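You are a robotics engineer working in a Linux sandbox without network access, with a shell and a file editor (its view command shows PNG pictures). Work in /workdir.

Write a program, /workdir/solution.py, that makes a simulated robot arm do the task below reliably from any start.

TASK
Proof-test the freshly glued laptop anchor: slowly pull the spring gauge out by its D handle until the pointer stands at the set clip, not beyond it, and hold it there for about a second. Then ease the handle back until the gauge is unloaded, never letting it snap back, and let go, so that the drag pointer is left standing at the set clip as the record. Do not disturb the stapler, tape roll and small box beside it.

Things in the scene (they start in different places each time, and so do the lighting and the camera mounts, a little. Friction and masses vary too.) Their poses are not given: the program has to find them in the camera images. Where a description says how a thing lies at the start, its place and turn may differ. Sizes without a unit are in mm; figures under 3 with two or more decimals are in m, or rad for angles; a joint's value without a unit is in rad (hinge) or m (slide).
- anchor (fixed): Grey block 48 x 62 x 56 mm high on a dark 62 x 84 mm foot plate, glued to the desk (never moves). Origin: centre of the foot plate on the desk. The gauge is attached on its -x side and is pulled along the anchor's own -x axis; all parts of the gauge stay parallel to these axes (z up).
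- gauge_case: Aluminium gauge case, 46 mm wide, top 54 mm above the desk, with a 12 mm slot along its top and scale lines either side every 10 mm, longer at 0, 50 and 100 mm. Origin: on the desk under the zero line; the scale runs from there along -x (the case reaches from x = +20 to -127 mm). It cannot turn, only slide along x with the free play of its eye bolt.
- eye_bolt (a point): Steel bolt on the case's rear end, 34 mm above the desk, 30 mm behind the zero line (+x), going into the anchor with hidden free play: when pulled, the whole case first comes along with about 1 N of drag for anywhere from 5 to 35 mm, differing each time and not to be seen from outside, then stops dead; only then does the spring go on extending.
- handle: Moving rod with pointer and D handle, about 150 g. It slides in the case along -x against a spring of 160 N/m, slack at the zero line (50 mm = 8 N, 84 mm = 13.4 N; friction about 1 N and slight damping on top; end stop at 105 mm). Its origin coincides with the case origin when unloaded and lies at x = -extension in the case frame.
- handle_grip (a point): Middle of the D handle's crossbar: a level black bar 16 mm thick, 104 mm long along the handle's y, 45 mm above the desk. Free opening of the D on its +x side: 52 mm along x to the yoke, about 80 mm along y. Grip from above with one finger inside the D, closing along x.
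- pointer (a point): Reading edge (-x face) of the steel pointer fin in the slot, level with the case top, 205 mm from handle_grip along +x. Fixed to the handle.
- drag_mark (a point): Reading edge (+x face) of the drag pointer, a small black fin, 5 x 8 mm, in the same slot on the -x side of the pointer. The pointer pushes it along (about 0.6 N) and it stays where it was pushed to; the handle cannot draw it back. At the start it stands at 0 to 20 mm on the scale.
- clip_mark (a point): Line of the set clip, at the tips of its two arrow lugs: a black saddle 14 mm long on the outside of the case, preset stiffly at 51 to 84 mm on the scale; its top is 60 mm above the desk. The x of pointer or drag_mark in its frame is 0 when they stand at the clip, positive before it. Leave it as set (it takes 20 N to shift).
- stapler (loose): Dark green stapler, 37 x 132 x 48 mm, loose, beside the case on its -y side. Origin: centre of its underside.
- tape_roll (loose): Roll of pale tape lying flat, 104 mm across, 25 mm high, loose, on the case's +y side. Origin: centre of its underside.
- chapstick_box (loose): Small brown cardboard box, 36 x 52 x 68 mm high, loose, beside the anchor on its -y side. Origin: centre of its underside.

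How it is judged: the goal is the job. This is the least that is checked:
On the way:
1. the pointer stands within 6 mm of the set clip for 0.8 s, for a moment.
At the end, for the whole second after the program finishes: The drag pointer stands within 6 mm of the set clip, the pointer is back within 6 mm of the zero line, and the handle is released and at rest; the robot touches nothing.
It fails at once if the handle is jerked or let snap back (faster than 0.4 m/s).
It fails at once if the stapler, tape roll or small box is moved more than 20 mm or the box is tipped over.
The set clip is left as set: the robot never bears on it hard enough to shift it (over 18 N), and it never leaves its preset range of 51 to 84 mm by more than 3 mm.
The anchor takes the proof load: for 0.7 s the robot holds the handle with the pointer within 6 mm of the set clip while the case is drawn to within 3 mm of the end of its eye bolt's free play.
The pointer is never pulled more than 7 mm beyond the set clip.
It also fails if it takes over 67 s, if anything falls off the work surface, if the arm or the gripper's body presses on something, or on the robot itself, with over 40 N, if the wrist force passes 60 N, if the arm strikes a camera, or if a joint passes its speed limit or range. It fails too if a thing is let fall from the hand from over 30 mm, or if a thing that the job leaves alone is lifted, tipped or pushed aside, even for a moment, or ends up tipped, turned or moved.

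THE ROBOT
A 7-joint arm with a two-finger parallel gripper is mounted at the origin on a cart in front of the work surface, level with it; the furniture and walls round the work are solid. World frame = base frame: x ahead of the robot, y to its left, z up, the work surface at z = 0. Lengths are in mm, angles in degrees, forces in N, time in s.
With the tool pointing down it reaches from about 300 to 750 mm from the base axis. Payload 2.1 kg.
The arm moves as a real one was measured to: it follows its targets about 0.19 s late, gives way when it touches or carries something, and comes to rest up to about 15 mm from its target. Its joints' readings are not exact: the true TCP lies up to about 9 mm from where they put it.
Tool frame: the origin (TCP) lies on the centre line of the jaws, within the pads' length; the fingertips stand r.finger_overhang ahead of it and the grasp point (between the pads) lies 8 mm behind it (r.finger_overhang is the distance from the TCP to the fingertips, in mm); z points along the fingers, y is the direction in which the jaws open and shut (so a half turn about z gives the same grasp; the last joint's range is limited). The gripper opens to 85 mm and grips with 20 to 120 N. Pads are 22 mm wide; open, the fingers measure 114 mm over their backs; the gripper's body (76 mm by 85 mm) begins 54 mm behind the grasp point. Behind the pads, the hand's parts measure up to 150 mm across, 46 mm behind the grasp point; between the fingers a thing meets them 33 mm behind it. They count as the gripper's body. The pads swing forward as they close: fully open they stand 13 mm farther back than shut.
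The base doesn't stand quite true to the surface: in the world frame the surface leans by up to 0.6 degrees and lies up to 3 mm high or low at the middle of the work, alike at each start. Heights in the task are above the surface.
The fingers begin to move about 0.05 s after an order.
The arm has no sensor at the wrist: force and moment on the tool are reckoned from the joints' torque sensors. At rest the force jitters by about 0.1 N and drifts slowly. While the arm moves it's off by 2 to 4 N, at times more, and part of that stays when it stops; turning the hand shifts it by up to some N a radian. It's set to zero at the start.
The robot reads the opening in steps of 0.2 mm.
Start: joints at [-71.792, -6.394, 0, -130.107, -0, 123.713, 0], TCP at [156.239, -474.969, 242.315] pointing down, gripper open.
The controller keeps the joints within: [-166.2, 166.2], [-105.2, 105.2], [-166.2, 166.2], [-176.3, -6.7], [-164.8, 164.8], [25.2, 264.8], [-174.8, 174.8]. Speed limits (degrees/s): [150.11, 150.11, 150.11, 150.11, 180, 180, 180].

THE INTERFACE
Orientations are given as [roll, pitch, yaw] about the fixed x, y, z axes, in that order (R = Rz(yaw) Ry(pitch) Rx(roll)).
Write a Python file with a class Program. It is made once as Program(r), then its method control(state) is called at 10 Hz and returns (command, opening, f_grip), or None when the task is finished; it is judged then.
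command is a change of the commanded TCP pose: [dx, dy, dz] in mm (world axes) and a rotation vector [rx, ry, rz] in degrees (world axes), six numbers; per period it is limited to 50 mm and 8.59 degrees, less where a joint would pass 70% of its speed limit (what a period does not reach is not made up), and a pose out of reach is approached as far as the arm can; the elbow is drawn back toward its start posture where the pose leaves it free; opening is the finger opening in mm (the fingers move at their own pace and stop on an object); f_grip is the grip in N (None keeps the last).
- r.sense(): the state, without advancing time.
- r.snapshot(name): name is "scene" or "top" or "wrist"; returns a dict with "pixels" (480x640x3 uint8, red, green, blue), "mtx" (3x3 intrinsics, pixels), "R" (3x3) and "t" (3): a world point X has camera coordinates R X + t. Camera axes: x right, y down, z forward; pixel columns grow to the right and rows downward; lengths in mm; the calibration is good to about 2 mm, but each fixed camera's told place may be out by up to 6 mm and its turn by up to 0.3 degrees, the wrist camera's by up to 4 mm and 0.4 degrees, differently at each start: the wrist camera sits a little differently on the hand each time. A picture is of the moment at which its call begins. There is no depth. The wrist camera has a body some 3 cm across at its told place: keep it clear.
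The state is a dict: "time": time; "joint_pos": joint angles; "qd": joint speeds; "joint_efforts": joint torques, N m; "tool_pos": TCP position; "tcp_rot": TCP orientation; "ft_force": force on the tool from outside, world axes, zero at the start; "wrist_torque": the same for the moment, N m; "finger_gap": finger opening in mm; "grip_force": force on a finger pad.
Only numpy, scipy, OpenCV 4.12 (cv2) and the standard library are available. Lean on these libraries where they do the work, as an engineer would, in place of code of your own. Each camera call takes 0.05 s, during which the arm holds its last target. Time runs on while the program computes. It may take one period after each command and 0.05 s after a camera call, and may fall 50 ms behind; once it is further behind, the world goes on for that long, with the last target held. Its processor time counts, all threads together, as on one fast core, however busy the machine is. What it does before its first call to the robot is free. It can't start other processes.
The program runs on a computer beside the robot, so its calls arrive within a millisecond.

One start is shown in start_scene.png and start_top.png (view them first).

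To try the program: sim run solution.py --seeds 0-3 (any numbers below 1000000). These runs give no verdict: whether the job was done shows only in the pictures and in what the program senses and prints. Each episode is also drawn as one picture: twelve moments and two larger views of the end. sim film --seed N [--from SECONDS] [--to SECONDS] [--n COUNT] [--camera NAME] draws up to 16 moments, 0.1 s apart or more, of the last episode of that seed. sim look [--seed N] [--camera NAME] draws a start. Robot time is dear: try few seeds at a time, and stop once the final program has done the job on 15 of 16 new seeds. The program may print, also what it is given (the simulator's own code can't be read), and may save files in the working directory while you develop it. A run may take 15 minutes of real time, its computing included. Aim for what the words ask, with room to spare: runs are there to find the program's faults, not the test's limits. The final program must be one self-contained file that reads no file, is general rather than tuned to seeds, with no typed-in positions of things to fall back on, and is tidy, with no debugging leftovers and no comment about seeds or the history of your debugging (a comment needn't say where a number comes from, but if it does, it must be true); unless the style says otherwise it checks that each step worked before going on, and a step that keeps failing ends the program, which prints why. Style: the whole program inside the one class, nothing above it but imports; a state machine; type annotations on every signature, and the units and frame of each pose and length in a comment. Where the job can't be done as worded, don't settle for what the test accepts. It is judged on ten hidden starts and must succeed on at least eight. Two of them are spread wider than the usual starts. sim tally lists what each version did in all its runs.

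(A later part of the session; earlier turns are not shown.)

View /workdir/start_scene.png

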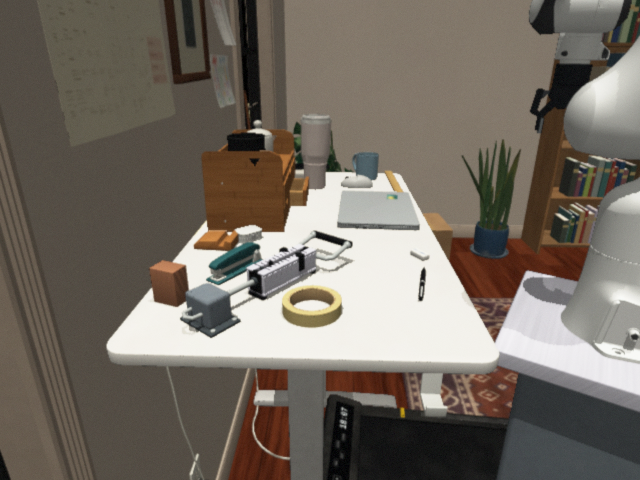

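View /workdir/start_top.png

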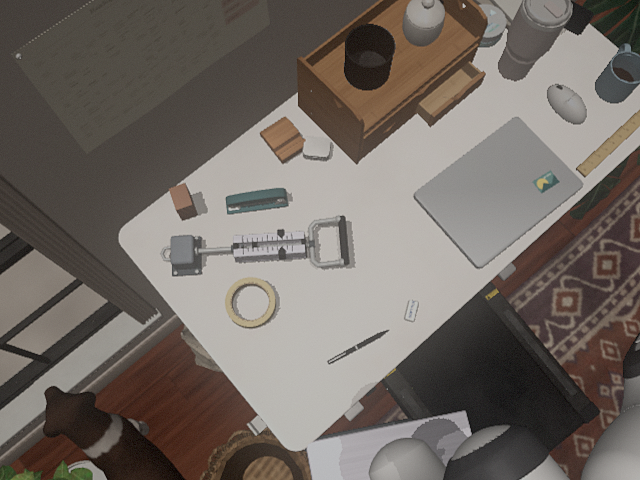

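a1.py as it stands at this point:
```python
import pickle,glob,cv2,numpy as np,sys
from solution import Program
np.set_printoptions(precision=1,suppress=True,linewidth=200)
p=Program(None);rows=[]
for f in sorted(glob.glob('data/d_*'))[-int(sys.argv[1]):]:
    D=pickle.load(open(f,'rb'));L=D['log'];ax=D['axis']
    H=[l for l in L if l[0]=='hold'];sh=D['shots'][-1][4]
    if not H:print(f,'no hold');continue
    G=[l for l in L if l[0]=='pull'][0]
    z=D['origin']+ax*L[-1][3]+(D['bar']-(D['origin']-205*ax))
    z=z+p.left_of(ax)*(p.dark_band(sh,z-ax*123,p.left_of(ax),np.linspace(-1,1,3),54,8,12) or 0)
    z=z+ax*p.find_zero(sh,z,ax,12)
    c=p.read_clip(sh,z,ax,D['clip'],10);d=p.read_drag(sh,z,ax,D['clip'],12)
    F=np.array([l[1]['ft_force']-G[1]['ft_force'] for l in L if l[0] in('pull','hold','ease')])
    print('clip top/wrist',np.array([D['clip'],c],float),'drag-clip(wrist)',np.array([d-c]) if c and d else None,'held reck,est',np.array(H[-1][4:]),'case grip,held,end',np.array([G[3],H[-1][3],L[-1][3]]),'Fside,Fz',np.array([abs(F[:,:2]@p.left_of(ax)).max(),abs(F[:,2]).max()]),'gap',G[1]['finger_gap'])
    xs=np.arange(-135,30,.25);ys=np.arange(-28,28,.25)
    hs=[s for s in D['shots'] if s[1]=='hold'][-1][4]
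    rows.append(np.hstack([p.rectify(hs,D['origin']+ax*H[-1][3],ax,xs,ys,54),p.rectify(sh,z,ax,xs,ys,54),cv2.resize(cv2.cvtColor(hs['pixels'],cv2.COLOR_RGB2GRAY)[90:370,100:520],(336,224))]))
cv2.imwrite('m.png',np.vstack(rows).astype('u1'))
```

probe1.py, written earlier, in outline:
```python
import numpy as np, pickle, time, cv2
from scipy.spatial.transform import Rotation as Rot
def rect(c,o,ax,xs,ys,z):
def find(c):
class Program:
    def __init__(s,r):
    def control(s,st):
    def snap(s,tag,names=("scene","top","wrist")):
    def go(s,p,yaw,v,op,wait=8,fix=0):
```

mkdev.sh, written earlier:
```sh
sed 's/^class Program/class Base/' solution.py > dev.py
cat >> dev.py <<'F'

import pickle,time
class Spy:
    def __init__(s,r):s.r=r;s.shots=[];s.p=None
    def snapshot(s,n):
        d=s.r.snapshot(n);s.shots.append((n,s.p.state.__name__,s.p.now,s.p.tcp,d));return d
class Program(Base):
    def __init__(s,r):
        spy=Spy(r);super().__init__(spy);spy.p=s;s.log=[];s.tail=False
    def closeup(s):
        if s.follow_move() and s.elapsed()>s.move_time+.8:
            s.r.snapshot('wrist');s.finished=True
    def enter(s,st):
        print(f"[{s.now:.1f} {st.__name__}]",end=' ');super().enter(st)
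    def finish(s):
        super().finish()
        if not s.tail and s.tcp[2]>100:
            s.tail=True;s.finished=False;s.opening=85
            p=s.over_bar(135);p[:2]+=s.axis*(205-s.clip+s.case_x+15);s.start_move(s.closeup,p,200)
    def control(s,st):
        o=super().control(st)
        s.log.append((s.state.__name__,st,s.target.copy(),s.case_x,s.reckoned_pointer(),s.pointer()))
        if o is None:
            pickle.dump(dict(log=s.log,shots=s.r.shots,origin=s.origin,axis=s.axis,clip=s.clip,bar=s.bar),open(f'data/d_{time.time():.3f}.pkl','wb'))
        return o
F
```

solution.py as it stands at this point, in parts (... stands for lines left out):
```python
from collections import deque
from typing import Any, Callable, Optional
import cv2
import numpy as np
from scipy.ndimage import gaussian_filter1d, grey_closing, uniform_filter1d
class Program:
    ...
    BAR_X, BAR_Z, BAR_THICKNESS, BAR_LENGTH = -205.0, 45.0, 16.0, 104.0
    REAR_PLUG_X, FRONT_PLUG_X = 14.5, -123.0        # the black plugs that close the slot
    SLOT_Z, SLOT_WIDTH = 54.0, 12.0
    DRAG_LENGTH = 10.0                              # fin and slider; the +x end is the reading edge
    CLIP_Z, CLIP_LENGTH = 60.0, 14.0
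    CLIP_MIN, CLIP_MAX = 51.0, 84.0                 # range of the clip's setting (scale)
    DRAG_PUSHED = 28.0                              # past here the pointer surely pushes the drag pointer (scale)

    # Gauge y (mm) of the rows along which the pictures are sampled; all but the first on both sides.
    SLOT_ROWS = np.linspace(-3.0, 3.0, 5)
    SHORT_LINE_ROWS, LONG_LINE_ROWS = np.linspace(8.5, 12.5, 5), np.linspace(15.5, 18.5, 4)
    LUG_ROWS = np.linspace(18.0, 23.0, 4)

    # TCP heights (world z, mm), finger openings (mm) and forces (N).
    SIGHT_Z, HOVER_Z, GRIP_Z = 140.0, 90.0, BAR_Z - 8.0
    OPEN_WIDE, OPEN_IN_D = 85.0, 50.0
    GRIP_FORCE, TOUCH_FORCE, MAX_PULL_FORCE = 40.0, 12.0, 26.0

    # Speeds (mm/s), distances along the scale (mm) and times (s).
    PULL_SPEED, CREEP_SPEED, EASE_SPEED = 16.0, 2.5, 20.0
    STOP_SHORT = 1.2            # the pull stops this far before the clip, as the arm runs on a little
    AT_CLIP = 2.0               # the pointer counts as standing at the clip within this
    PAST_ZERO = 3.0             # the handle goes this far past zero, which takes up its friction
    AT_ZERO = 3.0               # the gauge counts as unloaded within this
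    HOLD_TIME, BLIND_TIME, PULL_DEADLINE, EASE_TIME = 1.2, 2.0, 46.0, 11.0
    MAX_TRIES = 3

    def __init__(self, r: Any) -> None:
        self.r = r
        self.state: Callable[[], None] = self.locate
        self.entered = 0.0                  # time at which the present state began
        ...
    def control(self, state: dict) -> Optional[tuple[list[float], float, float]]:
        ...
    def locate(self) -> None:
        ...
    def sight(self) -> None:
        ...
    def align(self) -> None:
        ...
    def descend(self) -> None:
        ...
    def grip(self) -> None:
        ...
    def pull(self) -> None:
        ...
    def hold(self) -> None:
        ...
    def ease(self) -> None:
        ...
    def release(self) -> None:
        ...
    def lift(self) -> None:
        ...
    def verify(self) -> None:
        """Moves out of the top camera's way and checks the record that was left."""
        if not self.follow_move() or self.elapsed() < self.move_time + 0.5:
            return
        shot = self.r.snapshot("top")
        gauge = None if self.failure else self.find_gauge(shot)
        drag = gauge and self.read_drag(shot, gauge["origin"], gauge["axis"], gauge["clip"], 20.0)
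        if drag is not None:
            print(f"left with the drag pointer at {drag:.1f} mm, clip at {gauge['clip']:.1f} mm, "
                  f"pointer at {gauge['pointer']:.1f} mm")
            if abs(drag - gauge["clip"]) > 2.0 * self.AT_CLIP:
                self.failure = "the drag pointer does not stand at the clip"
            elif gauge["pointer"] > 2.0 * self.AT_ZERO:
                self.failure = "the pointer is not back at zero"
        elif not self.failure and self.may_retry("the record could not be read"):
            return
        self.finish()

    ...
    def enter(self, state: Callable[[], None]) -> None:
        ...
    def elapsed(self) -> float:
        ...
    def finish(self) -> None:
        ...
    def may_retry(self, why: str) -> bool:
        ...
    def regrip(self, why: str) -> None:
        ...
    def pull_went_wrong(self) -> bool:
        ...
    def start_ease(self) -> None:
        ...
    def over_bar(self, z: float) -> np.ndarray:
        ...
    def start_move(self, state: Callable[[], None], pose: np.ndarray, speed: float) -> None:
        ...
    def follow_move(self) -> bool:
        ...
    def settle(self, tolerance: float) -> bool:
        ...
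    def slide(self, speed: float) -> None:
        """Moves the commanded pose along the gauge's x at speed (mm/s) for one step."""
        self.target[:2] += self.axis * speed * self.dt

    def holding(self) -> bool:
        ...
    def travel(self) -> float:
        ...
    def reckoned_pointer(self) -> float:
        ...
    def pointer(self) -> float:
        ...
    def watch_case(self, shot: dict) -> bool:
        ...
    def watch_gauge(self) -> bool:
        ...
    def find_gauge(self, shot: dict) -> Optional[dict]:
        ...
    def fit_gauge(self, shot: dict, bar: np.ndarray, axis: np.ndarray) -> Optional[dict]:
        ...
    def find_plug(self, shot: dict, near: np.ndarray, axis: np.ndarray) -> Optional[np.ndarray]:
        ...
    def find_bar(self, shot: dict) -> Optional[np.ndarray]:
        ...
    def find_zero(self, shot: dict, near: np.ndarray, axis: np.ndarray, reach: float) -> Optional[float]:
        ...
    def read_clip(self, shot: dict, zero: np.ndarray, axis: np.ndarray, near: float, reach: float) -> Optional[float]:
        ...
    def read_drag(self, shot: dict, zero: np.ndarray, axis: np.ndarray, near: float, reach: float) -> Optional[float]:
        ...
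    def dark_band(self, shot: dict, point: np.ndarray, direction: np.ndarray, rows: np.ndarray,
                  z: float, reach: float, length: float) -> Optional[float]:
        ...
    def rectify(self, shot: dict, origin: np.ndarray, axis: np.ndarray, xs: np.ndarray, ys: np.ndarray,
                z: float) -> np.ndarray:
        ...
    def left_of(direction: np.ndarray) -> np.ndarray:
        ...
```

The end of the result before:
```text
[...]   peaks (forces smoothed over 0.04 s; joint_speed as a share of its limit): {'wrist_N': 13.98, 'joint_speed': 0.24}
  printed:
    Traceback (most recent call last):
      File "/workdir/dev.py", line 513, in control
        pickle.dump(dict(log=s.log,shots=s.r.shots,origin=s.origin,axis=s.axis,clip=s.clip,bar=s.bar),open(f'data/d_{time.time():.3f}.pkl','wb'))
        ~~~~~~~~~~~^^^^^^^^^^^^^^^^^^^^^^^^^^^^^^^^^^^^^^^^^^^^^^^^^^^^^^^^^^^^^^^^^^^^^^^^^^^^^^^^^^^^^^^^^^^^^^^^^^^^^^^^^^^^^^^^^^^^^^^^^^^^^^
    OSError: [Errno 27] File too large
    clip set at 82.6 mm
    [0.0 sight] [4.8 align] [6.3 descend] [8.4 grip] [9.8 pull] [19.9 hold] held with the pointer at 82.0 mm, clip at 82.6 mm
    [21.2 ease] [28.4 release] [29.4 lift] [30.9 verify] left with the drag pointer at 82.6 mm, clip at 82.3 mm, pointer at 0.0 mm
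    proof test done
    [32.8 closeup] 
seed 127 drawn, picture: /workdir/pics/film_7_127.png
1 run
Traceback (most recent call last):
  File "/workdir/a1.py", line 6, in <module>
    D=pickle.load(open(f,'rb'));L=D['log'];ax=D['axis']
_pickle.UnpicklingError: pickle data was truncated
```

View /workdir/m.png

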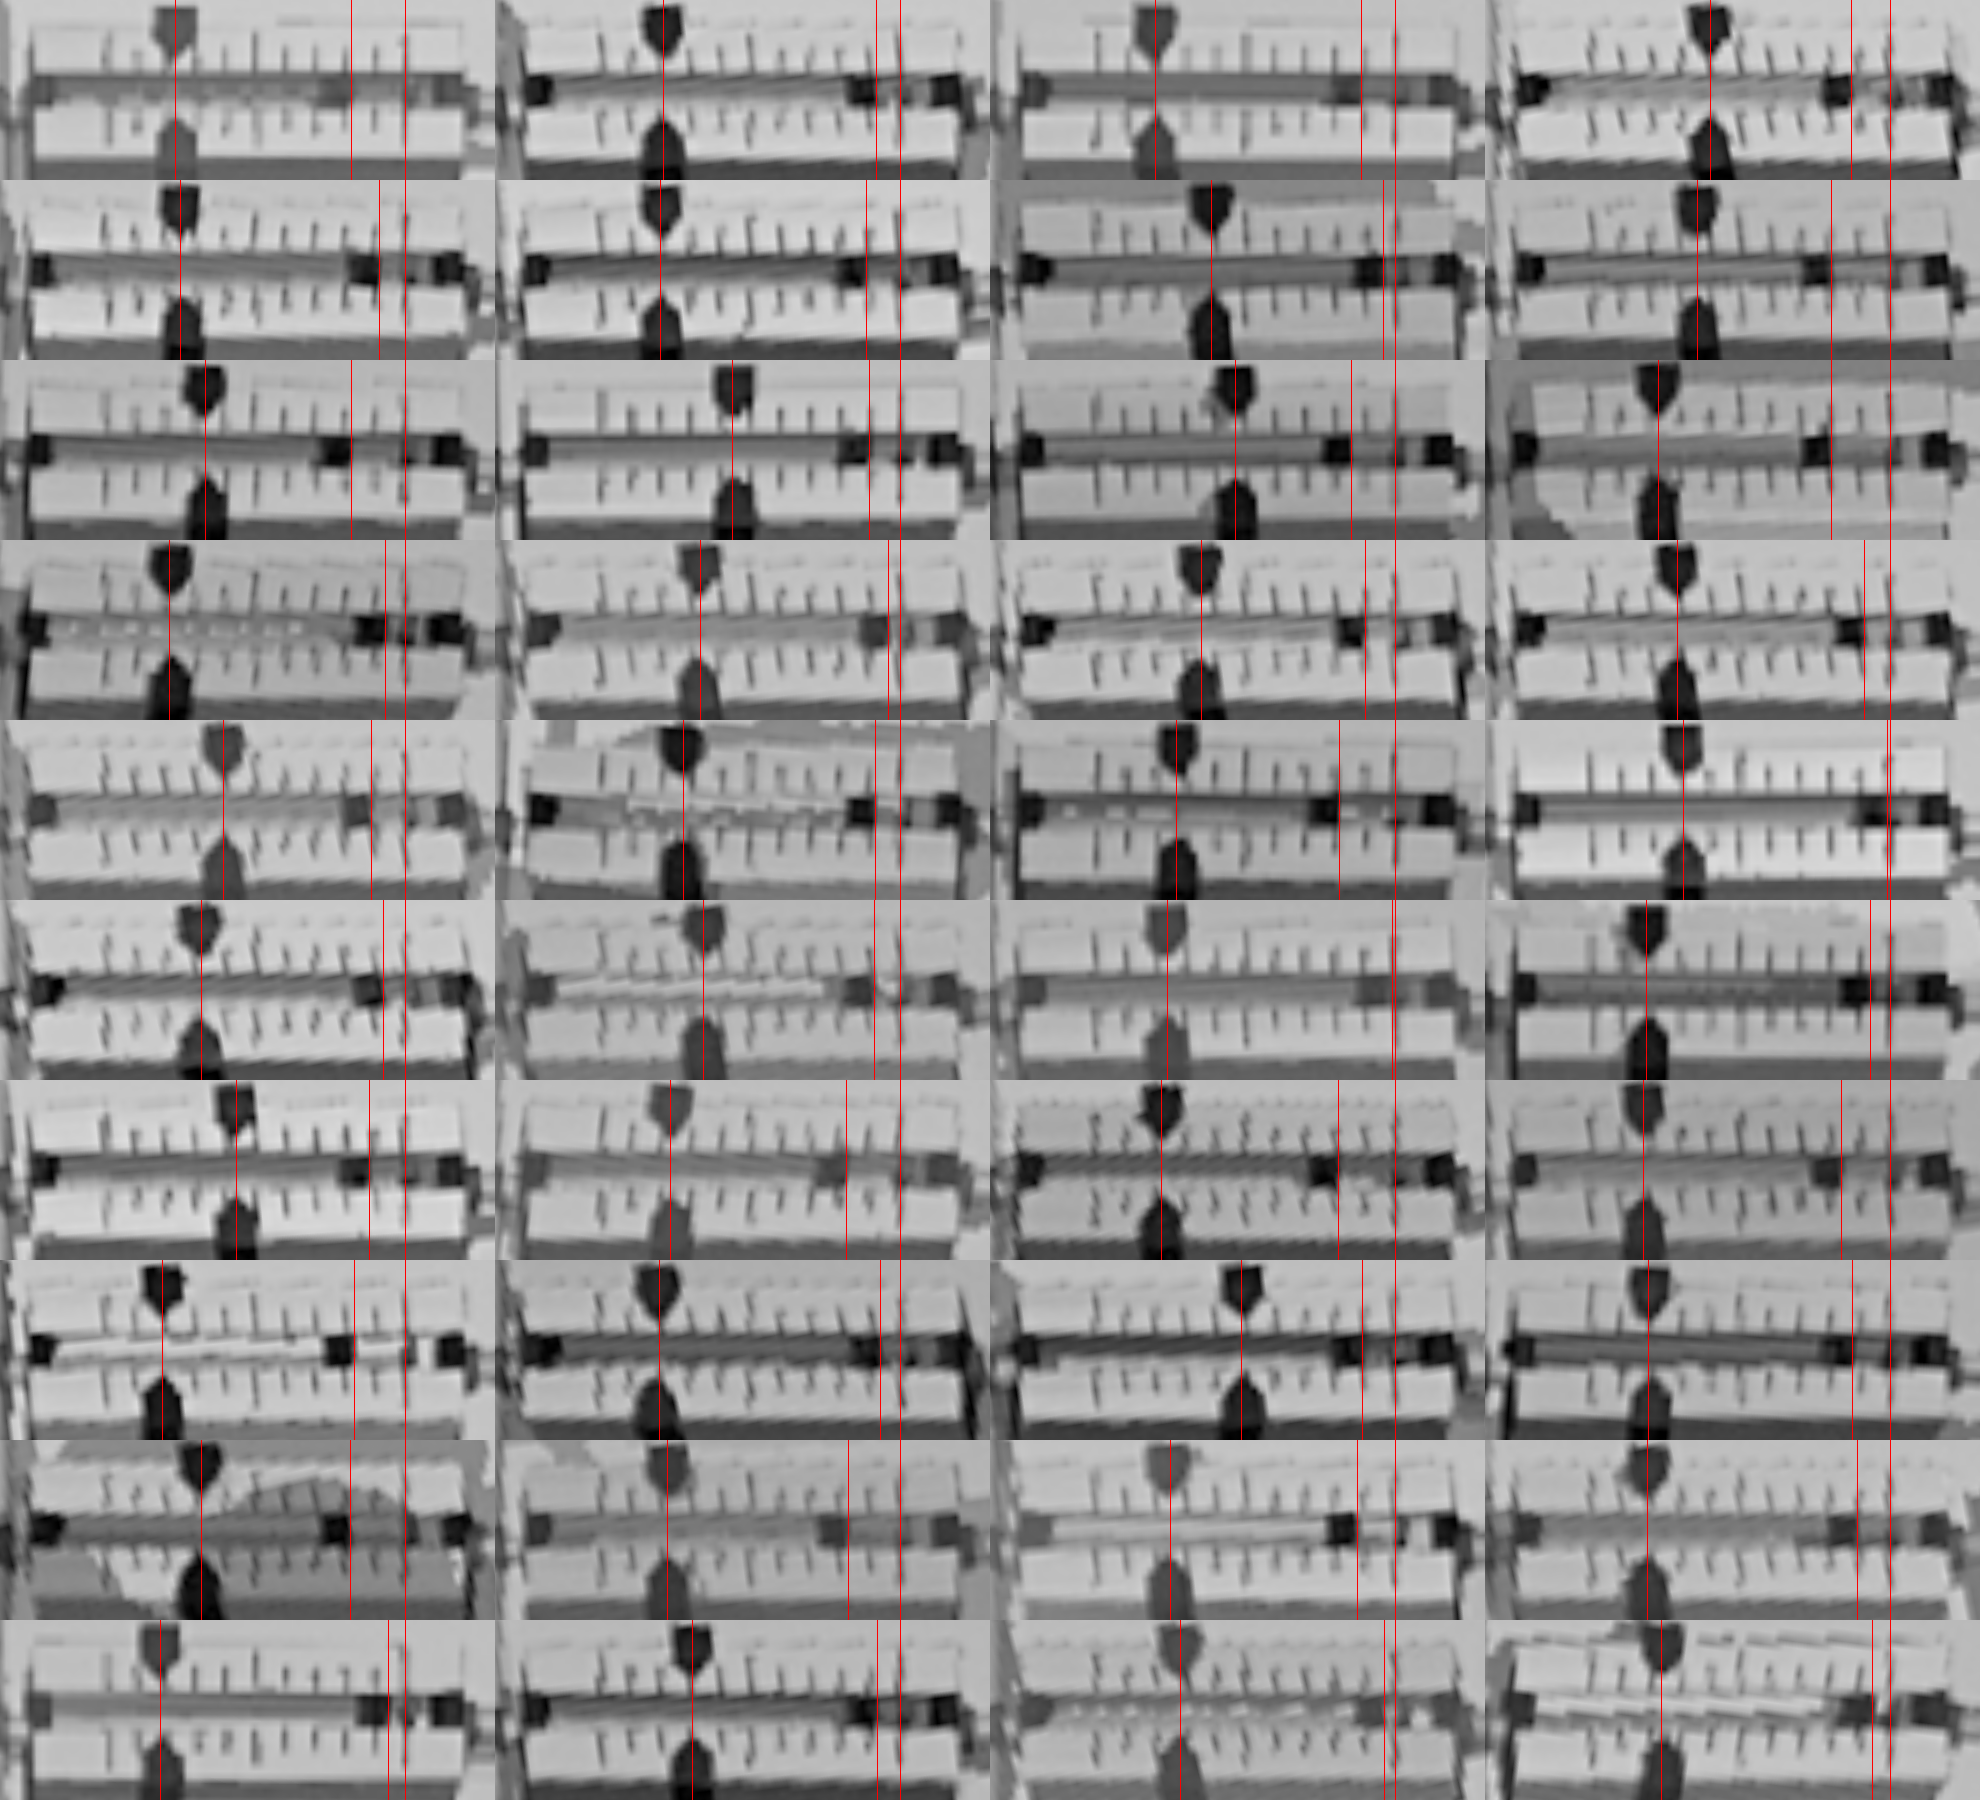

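```bash
cd /workdir; rm data/d_*; sed -i "s/shots=s.r.shots,/shots=[x for i,x in enumerate(s.r.shots) if x[1] not in('pull','ease') or i%6==0],/" mkdev.sh; sh mkdev.sh; sim film --seed 100 --from 32.5 --to 33.5 --n 1 --camera wrist;  for s in 102 131 116; do sim run dev.py --seeds $s; done; python3 a1.py 3
```

View /workdir/pics/film_6_129.png

View /workdir/m.png

```text
picture: /workdir/pics/part_0_100.png
seed 102: ran (35.8 s)
  peaks (forces smoothed over 0.04 s; joint_speed as a share of its limit): {'wrist_N': 13.61, 'joint_speed': 0.19}
  printed:
    clip set at 80.1 mm
    [0.0 sight] [4.2 align] [5.7 descend] [7.8 grip] [9.3 pull] [19.4 hold] held with the pointer at 79.5 mm, clip at 80.1 mm
    [20.7 ease] [27.8 release] [28.8 lift] [30.2 verify] left with the drag pointer at 79.6 mm, clip at 80.2 mm, pointer at 0.8 mm
    proof test done
    [31.8 closeup] 
seed 102 drawn, picture: /workdir/pics/film_8_102.png
1 run
seed 131: ran (35.65 s)
  peaks (forces smoothed over 0.04 s; joint_speed as a share of its limit): {'wrist_N': 13.78, 'joint_speed': 0.23}
  printed:
    clip set at 80.7 mm
    [0.0 sight] [4.7 align] [6.1 descend] [8.2 grip] [9.6 pull] [18.6 hold] held with the pointer at 80.8 mm, clip at 80.7 mm
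    [19.9 ease] [27.0 release] [28.1 lift] [29.4 verify] left with the drag pointer at 80.9 mm, clip at 80.6 mm, pointer at -0.2 mm
    proof test done
    [31.2 closeup] 
seed 131 drawn, picture: /workdir/pics/film_9_131.png
1 run
seed 116: ran (33.0 s)
  peaks (forces smoothed over 0.04 s; joint_speed as a share of its limit): {'wrist_N': 10.51, 'joint_speed': 0.22}
  printed:
    clip set at 60.4 mm
    [0.0 sight] [4.5 align] [5.9 descend] [8.0 grip] [9.4 pull] [17.5 hold] held with the pointer at 59.7 mm, clip at 60.4 mm
    [18.9 ease] [24.6 release] [25.6 lift] [27.0 verify] left with the drag pointer at 60.2 mm, clip at 60.7 mm, pointer at -0.8 mm
    proof test done
    [28.7 closeup] 
seed 116 drawn, picture: /workdir/pics/film_10_116.png
1 run
clip top/wrist [80.1 79.5] drag-clip(wrist) [-0.5] held reck,est [79.4 79.5] case grip,held,end [  0.5 -21.  -19.5] Fside,Fz [3.1 2.6] gap 14.697
clip top/wrist [80.7 79.9] drag-clip(wrist) [-0.2] held reck,est [78.6 80.7] case grip,held,end [ 1.1 -5.4 -3. ] Fside,Fz [2.3 2.9] gap 14.697
clip top/wrist [60.4 60.4] drag-clip(wrist) [-0.3] held reck,est [59.3 59.6] case grip,held,end [  0.  -17.1 -15.8] Fside,Fz [4.2 4. ] gap 14.697
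```

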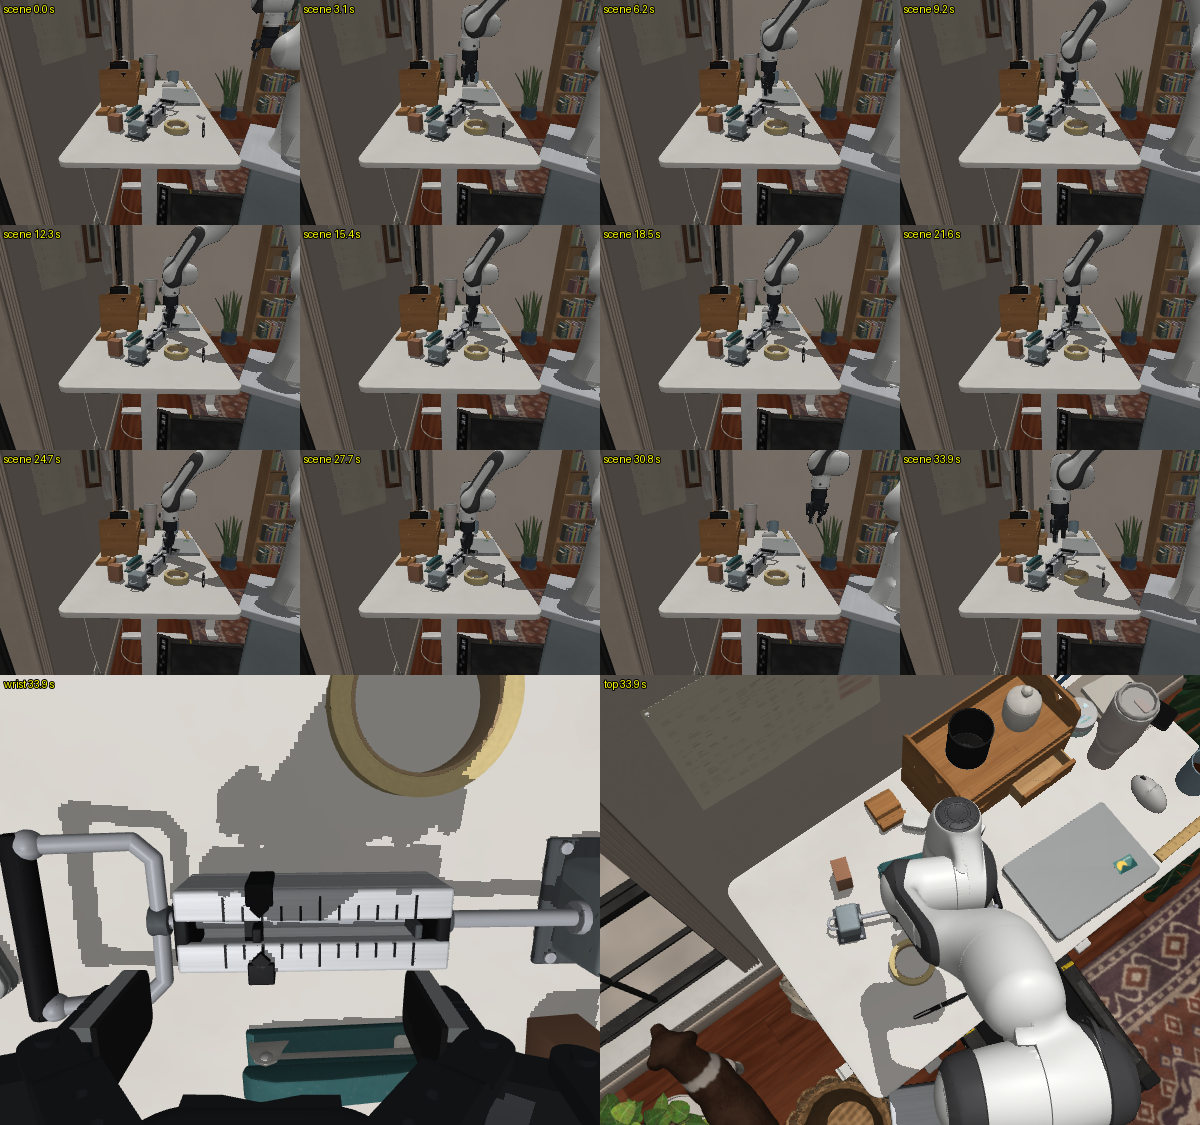

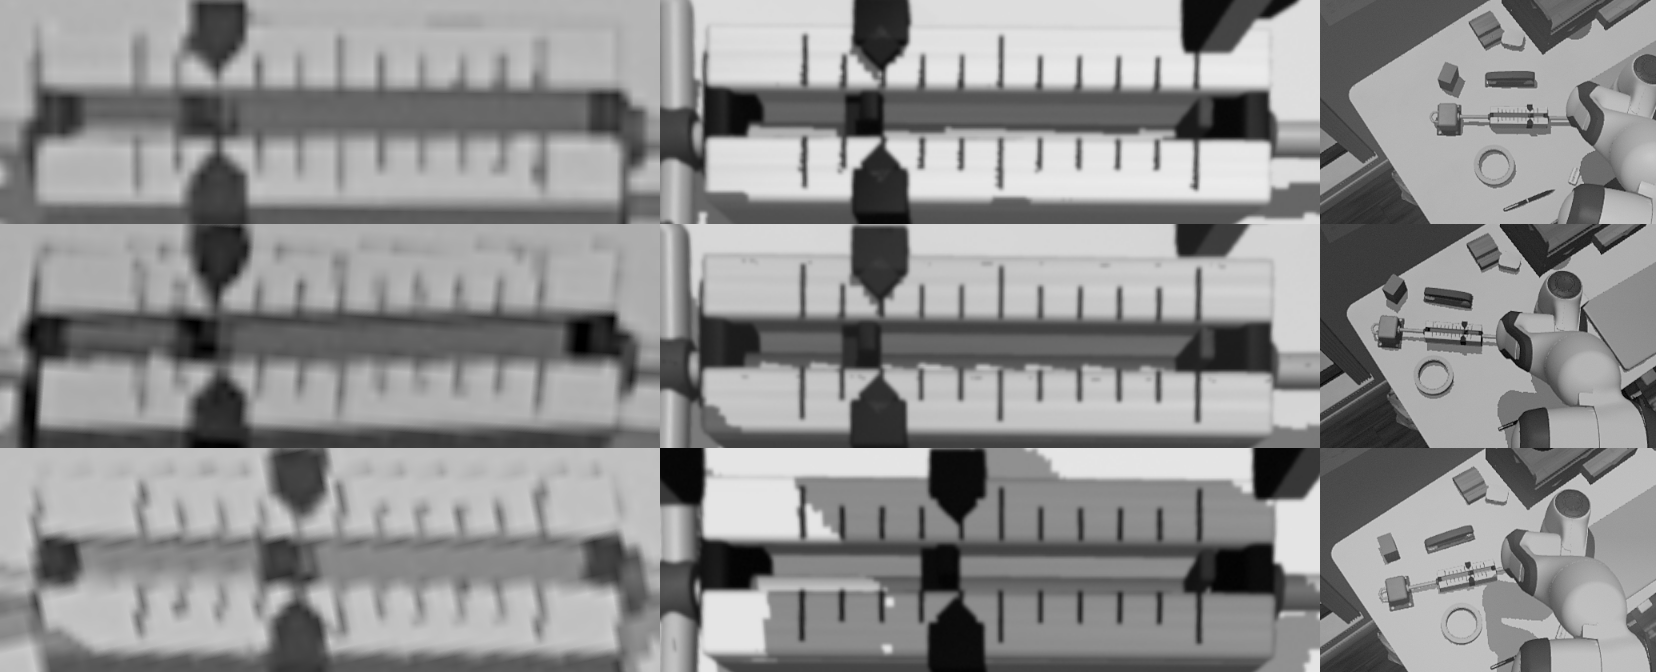

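```bash
cd /workdir; sim film --seed 129 --from 18.5 --to 19.5 --n 1 --camera wrist; sim film --seed 129 --from 18.5 --to 19.5 --n 1 --camera scene; python3 - <<'E'
import pickle,glob,cv2,numpy as np
from probe1 import rect
d=pickle.load(open(sorted(glob.glob('data/p0_*'))[0],'rb'))
rows=[]
for z in (0,10,20):
    rows.append(np.hstack([rect(d[c],(0,0),(1,0),np.arange(300,800,.8),np.arange(-400,-20,.8),z) for c in('top','scene')]))
a=np.vstack(rows)
z=cv2.resize(d['scene']['pixels'][170:250,320:440],None,fx=8,fy=8,interpolation=cv2.INTER_CUBIC)
o=np.zeros((a.shape[0],960,3),'u1');o[:640]=z
cv2.imwrite('m.png',np.hstack([a,o])[:,:,::-1])
for f in sorted(glob.glob('data/d_*')):
    D=pickle.load(open(f,'rb'));print([(n,np.round([l[1]['tool_pos'][2] for l in D['log'] if l[0]==n][-1],1)) for n in('grip','pull','ease')])
E
ls -t pics | head -3
```

View /workdir/m.png

```text
picture: /workdir/pics/part_1_129.png
picture: /workdir/pics/part_2_129.png
[('grip', np.float64(35.3)), ('pull', np.float64(30.6)), ('ease', np.float64(31.5))]
[('grip', np.float64(35.5)), ('pull', np.float64(30.2)), ('ease', np.float64(34.3))]
[('grip', np.float64(35.5)), ('pull', np.float64(32.0)), ('ease', np.float64(31.7))]
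part_2_129.png
part_1_129.png
film_10_116.png
```

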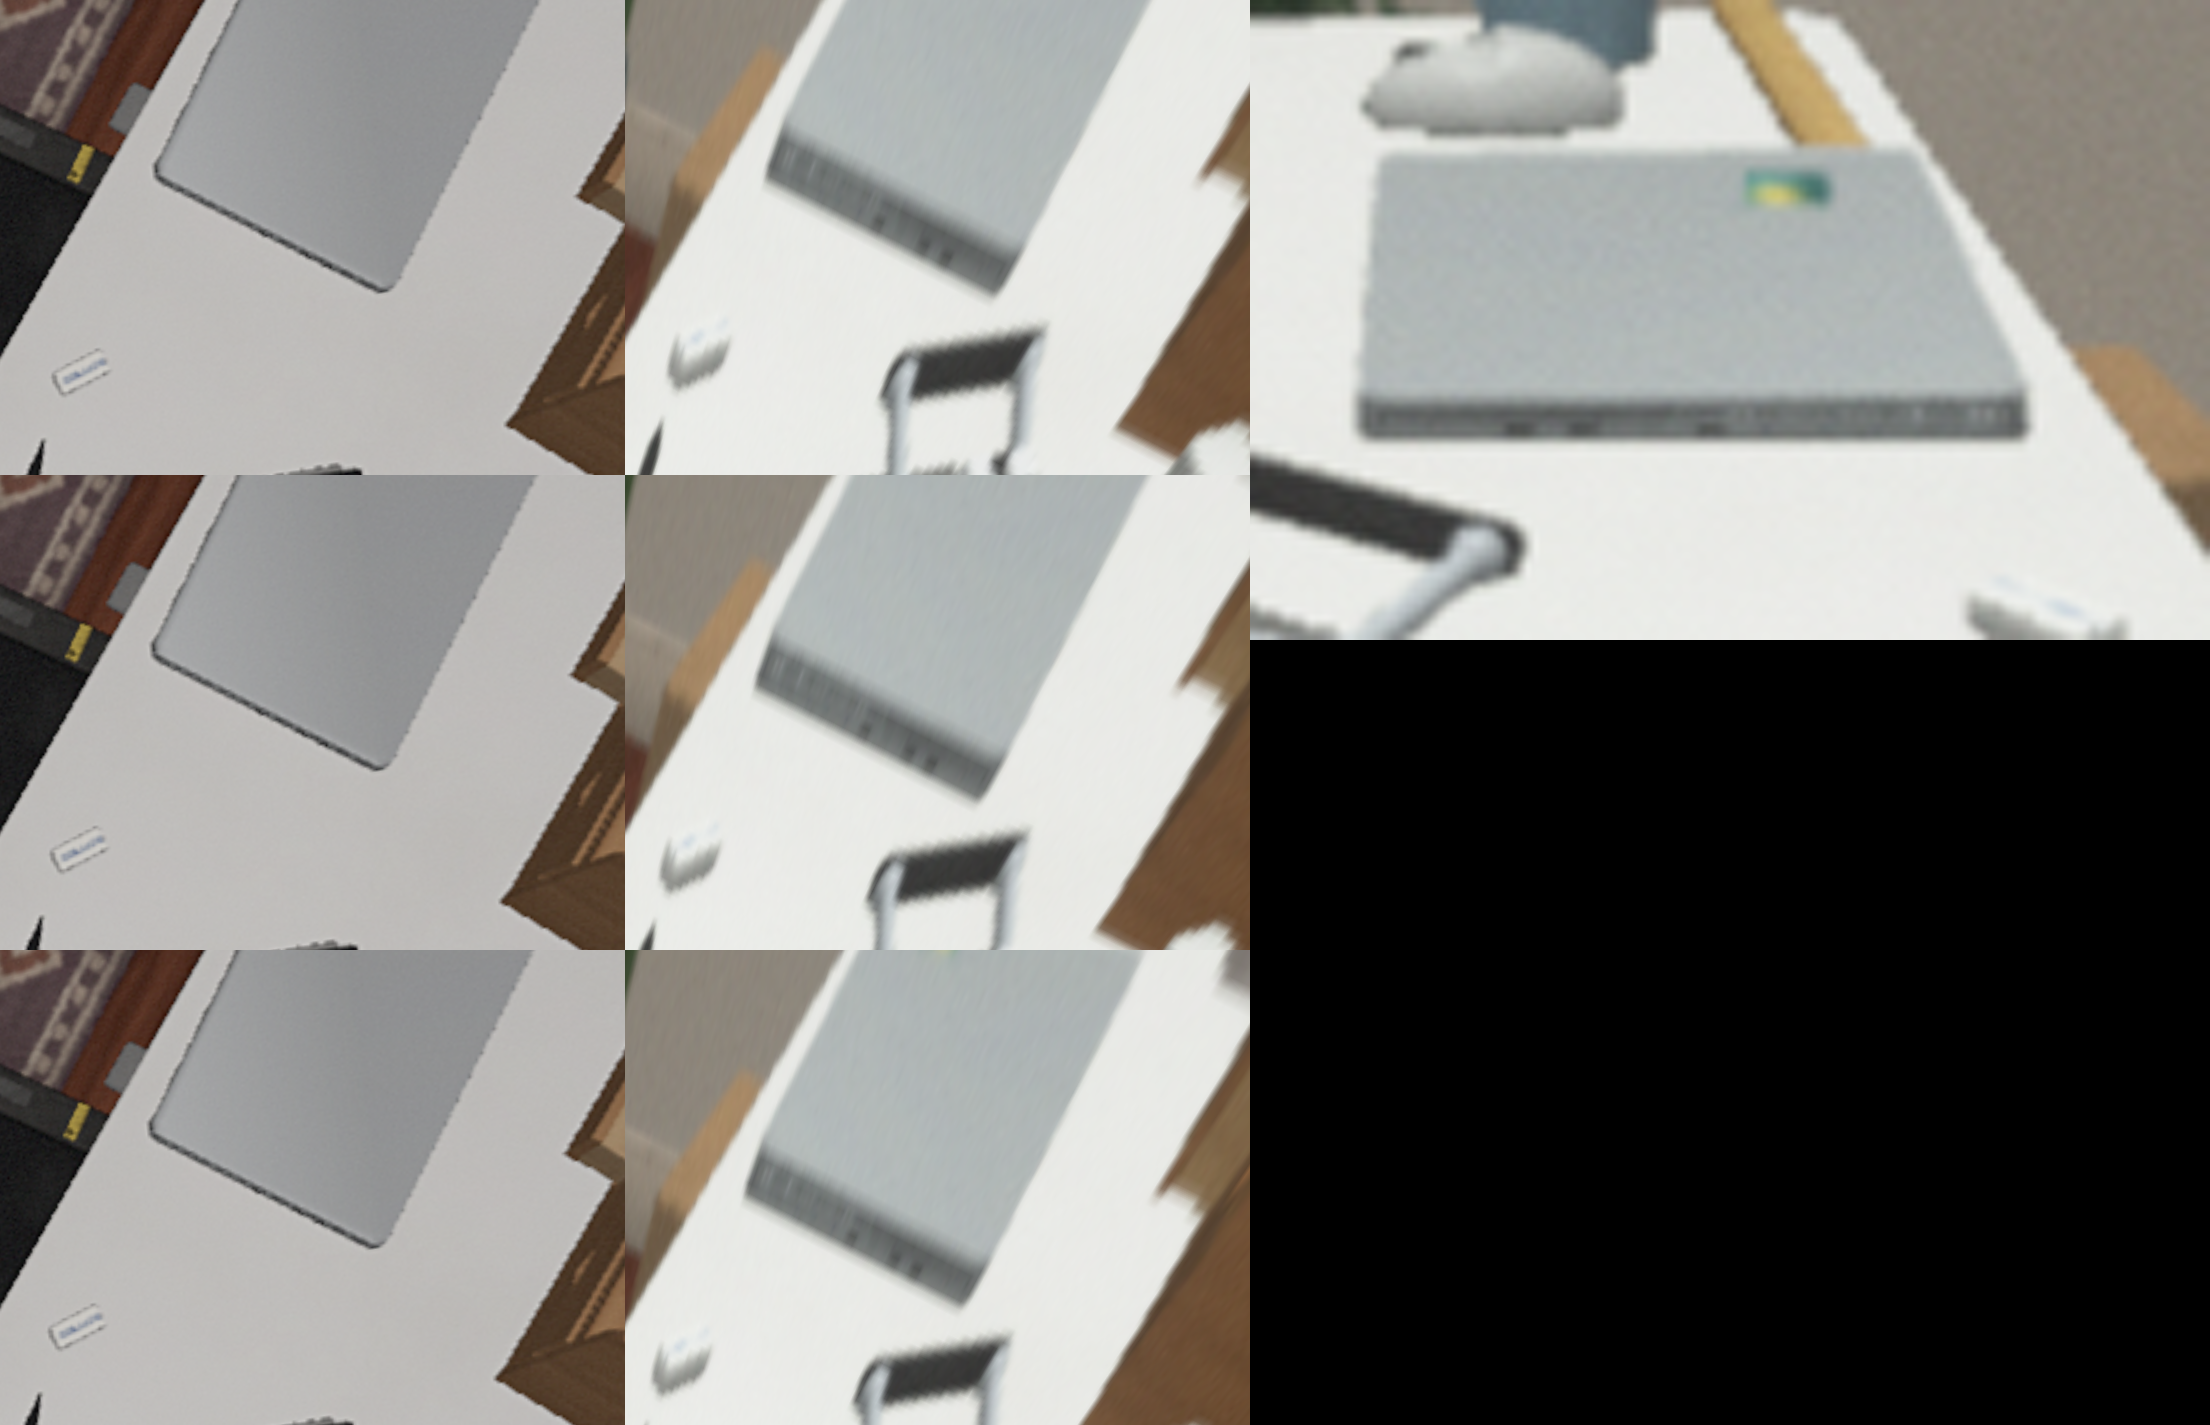

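```bash
cd /workdir; python3 - <<'E'
s=open('solution.py').read()
def rep(a,b):
    global s
    assert s.count(a)==1,(a,s.count(a)); s=s.replace(a,b)
rep("    SIGHT_Z, HOVER_Z, GRIP_Z = 140.0, 90.0, BAR_Z - 8.0\n","    SIGHT_Z, HOVER_Z = 140.0, 90.0\n    GRIP_Z = BAR_Z - 3.0        # a shallow grip, so that the fingertips pass over flat things on the desk\n")
rep('''        """Moves the commanded pose along the gauge's x at speed (mm/s) for one step."""
        self.target[:2] += self.axis * speed * self.dt
''','''        """Moves along the gauge's x at speed (mm/s) for one step, keeping the height of the grip."""
        self.target[:2] += self.axis * speed * self.dt
        z = self.target[2] + 1.5 * (self.grip_tcp[2] - self.tcp[2]) * self.dt
        self.target[2] = np.clip(z, self.grip_tcp[2] - 12.0, self.grip_tcp[2] + 6.0)
''')
rep("STOP_SHORT = 1.2 ","STOP_SHORT = 1.7 ")
rep("AT_CLIP = 2.0 ","AT_CLIP = 2.5 ")
rep("abs(drag - gauge[\"clip\"]) > 2.0 * self.AT_CLIP","abs(drag - gauge[\"clip\"]) > self.RECORD_LIMIT")
rep("gauge[\"pointer\"] > 2.0 * self.AT_ZERO","gauge[\"pointer\"] > self.RECORD_LIMIT")
rep("    HOLD_TIME, BLIND","    RECORD_LIMIT = 4.0          # largest error of either pointer that the last look accepts\n    HOLD_TIME, BLIND")
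open('solution.py','w').write(s)
E
sh mkdev.sh; for s in 106 122 130; do sim run dev.py --seeds $s; done; python3 a1.py 3; python3 - <<'E'
import pickle,glob,numpy as np
np.set_printoptions(precision=1,suppress=True,linewidth=220)
for f in sorted(glob.glob('/workdir/data/d_*'))[-3:]:
    D=pickle.load(open(f,'rb'));L=[l for l in D['log'] if l[0] in('pull','hold','ease','release')]
    print('z',np.array([l[1]['tool_pos'][2] for l in L])[::6]);print('cmd',np.array([l[2][2] for l in L])[::6]);print('Fz',np.array([l[1]['ft_force'][2] for l in L])[::6])
    print('corr',np.array([l[5]-l[4] for l in L])[::6])
    t=np.array([l[1]['time'] for l in L]);p=np.array([l[1]['tool_pos'] for l in L]);print('vmax',(np.linalg.norm(np.diff(p,axis=0),axis=1)/np.diff(t)).max(),'dtmax',np.diff(t).max())
E
sim film --seed 106 --from 8 --to 28 --n 9 --camera wrist; cp $(ls -t pics/part* | head -1) w.png
```

View /workdir/m.png

View /workdir/w.png

```text
seed 106: ran (33.0 s)
  peaks (forces smoothed over 0.04 s; joint_speed as a share of its limit): {'wrist_N': 10.74, 'joint_speed': 0.2}
  printed:
    clip set at 61.2 mm
    [0.0 sight] [4.0 align] [5.4 descend] [7.4 grip] [8.8 pull] [17.9 hold] held with the pointer at 59.9 mm, clip at 61.2 mm
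    [19.3 ease] [25.1 release] [26.2 lift] [27.5 verify] left with the drag pointer at 59.9 mm, clip at 61.2 mm, pointer at 0.2 mm
    proof test done
    [29.0 closeup] 
seed 106 drawn, picture: /workdir/pics/film_11_106.png
1 run
seed 122: ran (34.75 s)
  peaks (forces smoothed over 0.04 s; joint_speed as a share of its limit): {'wrist_N': 13.16, 'joint_speed': 0.2}
  printed:
    clip set at 76.2 mm
    [0.0 sight] [4.2 align] [5.6 descend] [7.6 grip] [9.0 pull] [18.6 hold] held with the pointer at 75.6 mm, clip at 76.2 mm
    [19.9 ease] [26.7 release] [27.8 lift] [29.1 verify] left with the drag pointer at 76.0 mm, clip at 76.1 mm, pointer at 0.0 mm
    proof test done
    [30.6 closeup] 
seed 122 drawn, picture: /workdir/pics/film_12_122.png
1 run
seed 130: ran (32.25 s)
  peaks (forces smoothed over 0.04 s; joint_speed as a share of its limit): {'wrist_N': 9.07, 'joint_speed': 0.23}
  printed:
    clip set at 51.1 mm
    [0.0 sight] [4.7 align] [6.1 descend] [8.1 grip] [9.5 pull] [17.3 hold] held with the pointer at 50.1 mm, clip at 51.1 mm
    [18.6 ease] [23.6 release] [24.6 lift] [25.9 verify] left with the drag pointer at 50.4 mm, clip at 51.3 mm, pointer at -0.2 mm
    proof test done
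    [27.8 closeup] 
seed 130 drawn, picture: /workdir/pics/film_13_130.png
1 run
clip top/wrist [61.2 61.4] drag-clip(wrist) [-1.] held reck,est [61.1 59.8] case grip,held,end [  0.  -30.8 -28.9] Fside,Fz [4.5 2.9] gap 14.49
clip top/wrist [76.2 75.9] drag-clip(wrist) [-0.6] held reck,est [76.  75.7] case grip,held,end [  0.1 -19.9 -17.8] Fside,Fz [3.1 4. ] gap 14.49
clip top/wrist [51.1 50.8] drag-clip(wrist) [-1.1] held reck,est [51.8 50. ] case grip,held,end [  1.6 -21.2 -18.6] Fside,Fz [3.1 3.8] gap 14.49
z [41.1 41.3 41.  40.7 40.2 39.9 40.  40.1 40.2 40.2 40.  40.  40.  39.8 37.6 38.  38.9 39.5 39.9 40. ]
cmd [40.2 40.1 40.1 40.4 41.3 42.8 44.2 45.6 46.8 47.1 47.1 47.1 47.1 47.1 47.1 47.1 47.1 47.1 47.1 47.1]
Fz [ 1.3  0.3  0.9  0.2  0.3  1.3 -0.5 -0.9 -1.6 -1.2 -0.7 -0.6 -0.6 -1.2  1.   1.   0.4  1.2  0.7  1.2]
corr [ 0.   0.   0.   0.   0.   0.  -0.1 -0.4 -0.6 -0.9 -0.9 -1.2 -1.2 -1.2 -1.2 -1.2 -1.2 -1.2 -1.2 -1.2]
vmax 21.52047072498346 dtmax 0.15000000000000213
z [41.  40.9 40.9 40.9 40.5 40.3 40.1 40.  39.9 40.  40.3 40.2 40.2 40.2 40.2 39.1 38.2 38.3 39.  39.5 39.7 40.7]
cmd [39.9 39.9 40.  39.9 40.3 41.1 42.2 43.4 44.8 46.3 47.  47.  47.  47.  47.  47.  47.  47.  47.  47.  47.  47. ]
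Fz [ 1.   0.7  0.4 -0.2 -0.6 -0.5  0.4 -1.4 -1.  -2.6 -2.3 -2.7 -2.6 -3.  -1.7 -0.2 -0.8  0.5  1.5  1.6  1.2 -0.5]
corr [ 0.   0.   0.   0.   0.  -0.4 -0.1 -0.2 -0.5 -0.8 -0.8 -0.8 -0.4 -0.4 -0.4 -0.4 -0.4 -0.4 -0.4 -0.4 -0.4 -0.4]
vmax 16.380228386931222 dtmax 0.15000000000000213
z [40.8 40.7 40.5 40.  39.7 39.6 39.6 39.6 39.6 39.6 39.6 39.6 39.6 39.6 39.6 39.9 40.1 40.9]
cmd [39.9 40.  40.2 41.1 42.5 44.1 45.7 46.8 46.8 46.8 46.8 46.8 46.8 46.8 46.8 46.8 46.8 46.8]
Fz [ 2.5  1.8  1.1  1.6  1.8  1.4  1.1 -0.3 -0.3 -0.2 -0.  -0.4  0.2  0.4  0.4  0.6  0.9  0.8]
corr [ 0.   0.   0.   0.   0.   0.  -1.8 -1.6 -1.8 -1.8 -1.9 -1.8 -1.8 -1.8 -1.8 -1.8 -1.8 -1.8]
vmax 16.635088871964307 dtmax 0.15000000000000213
picture: /workdir/pics/part_3_106.png
```

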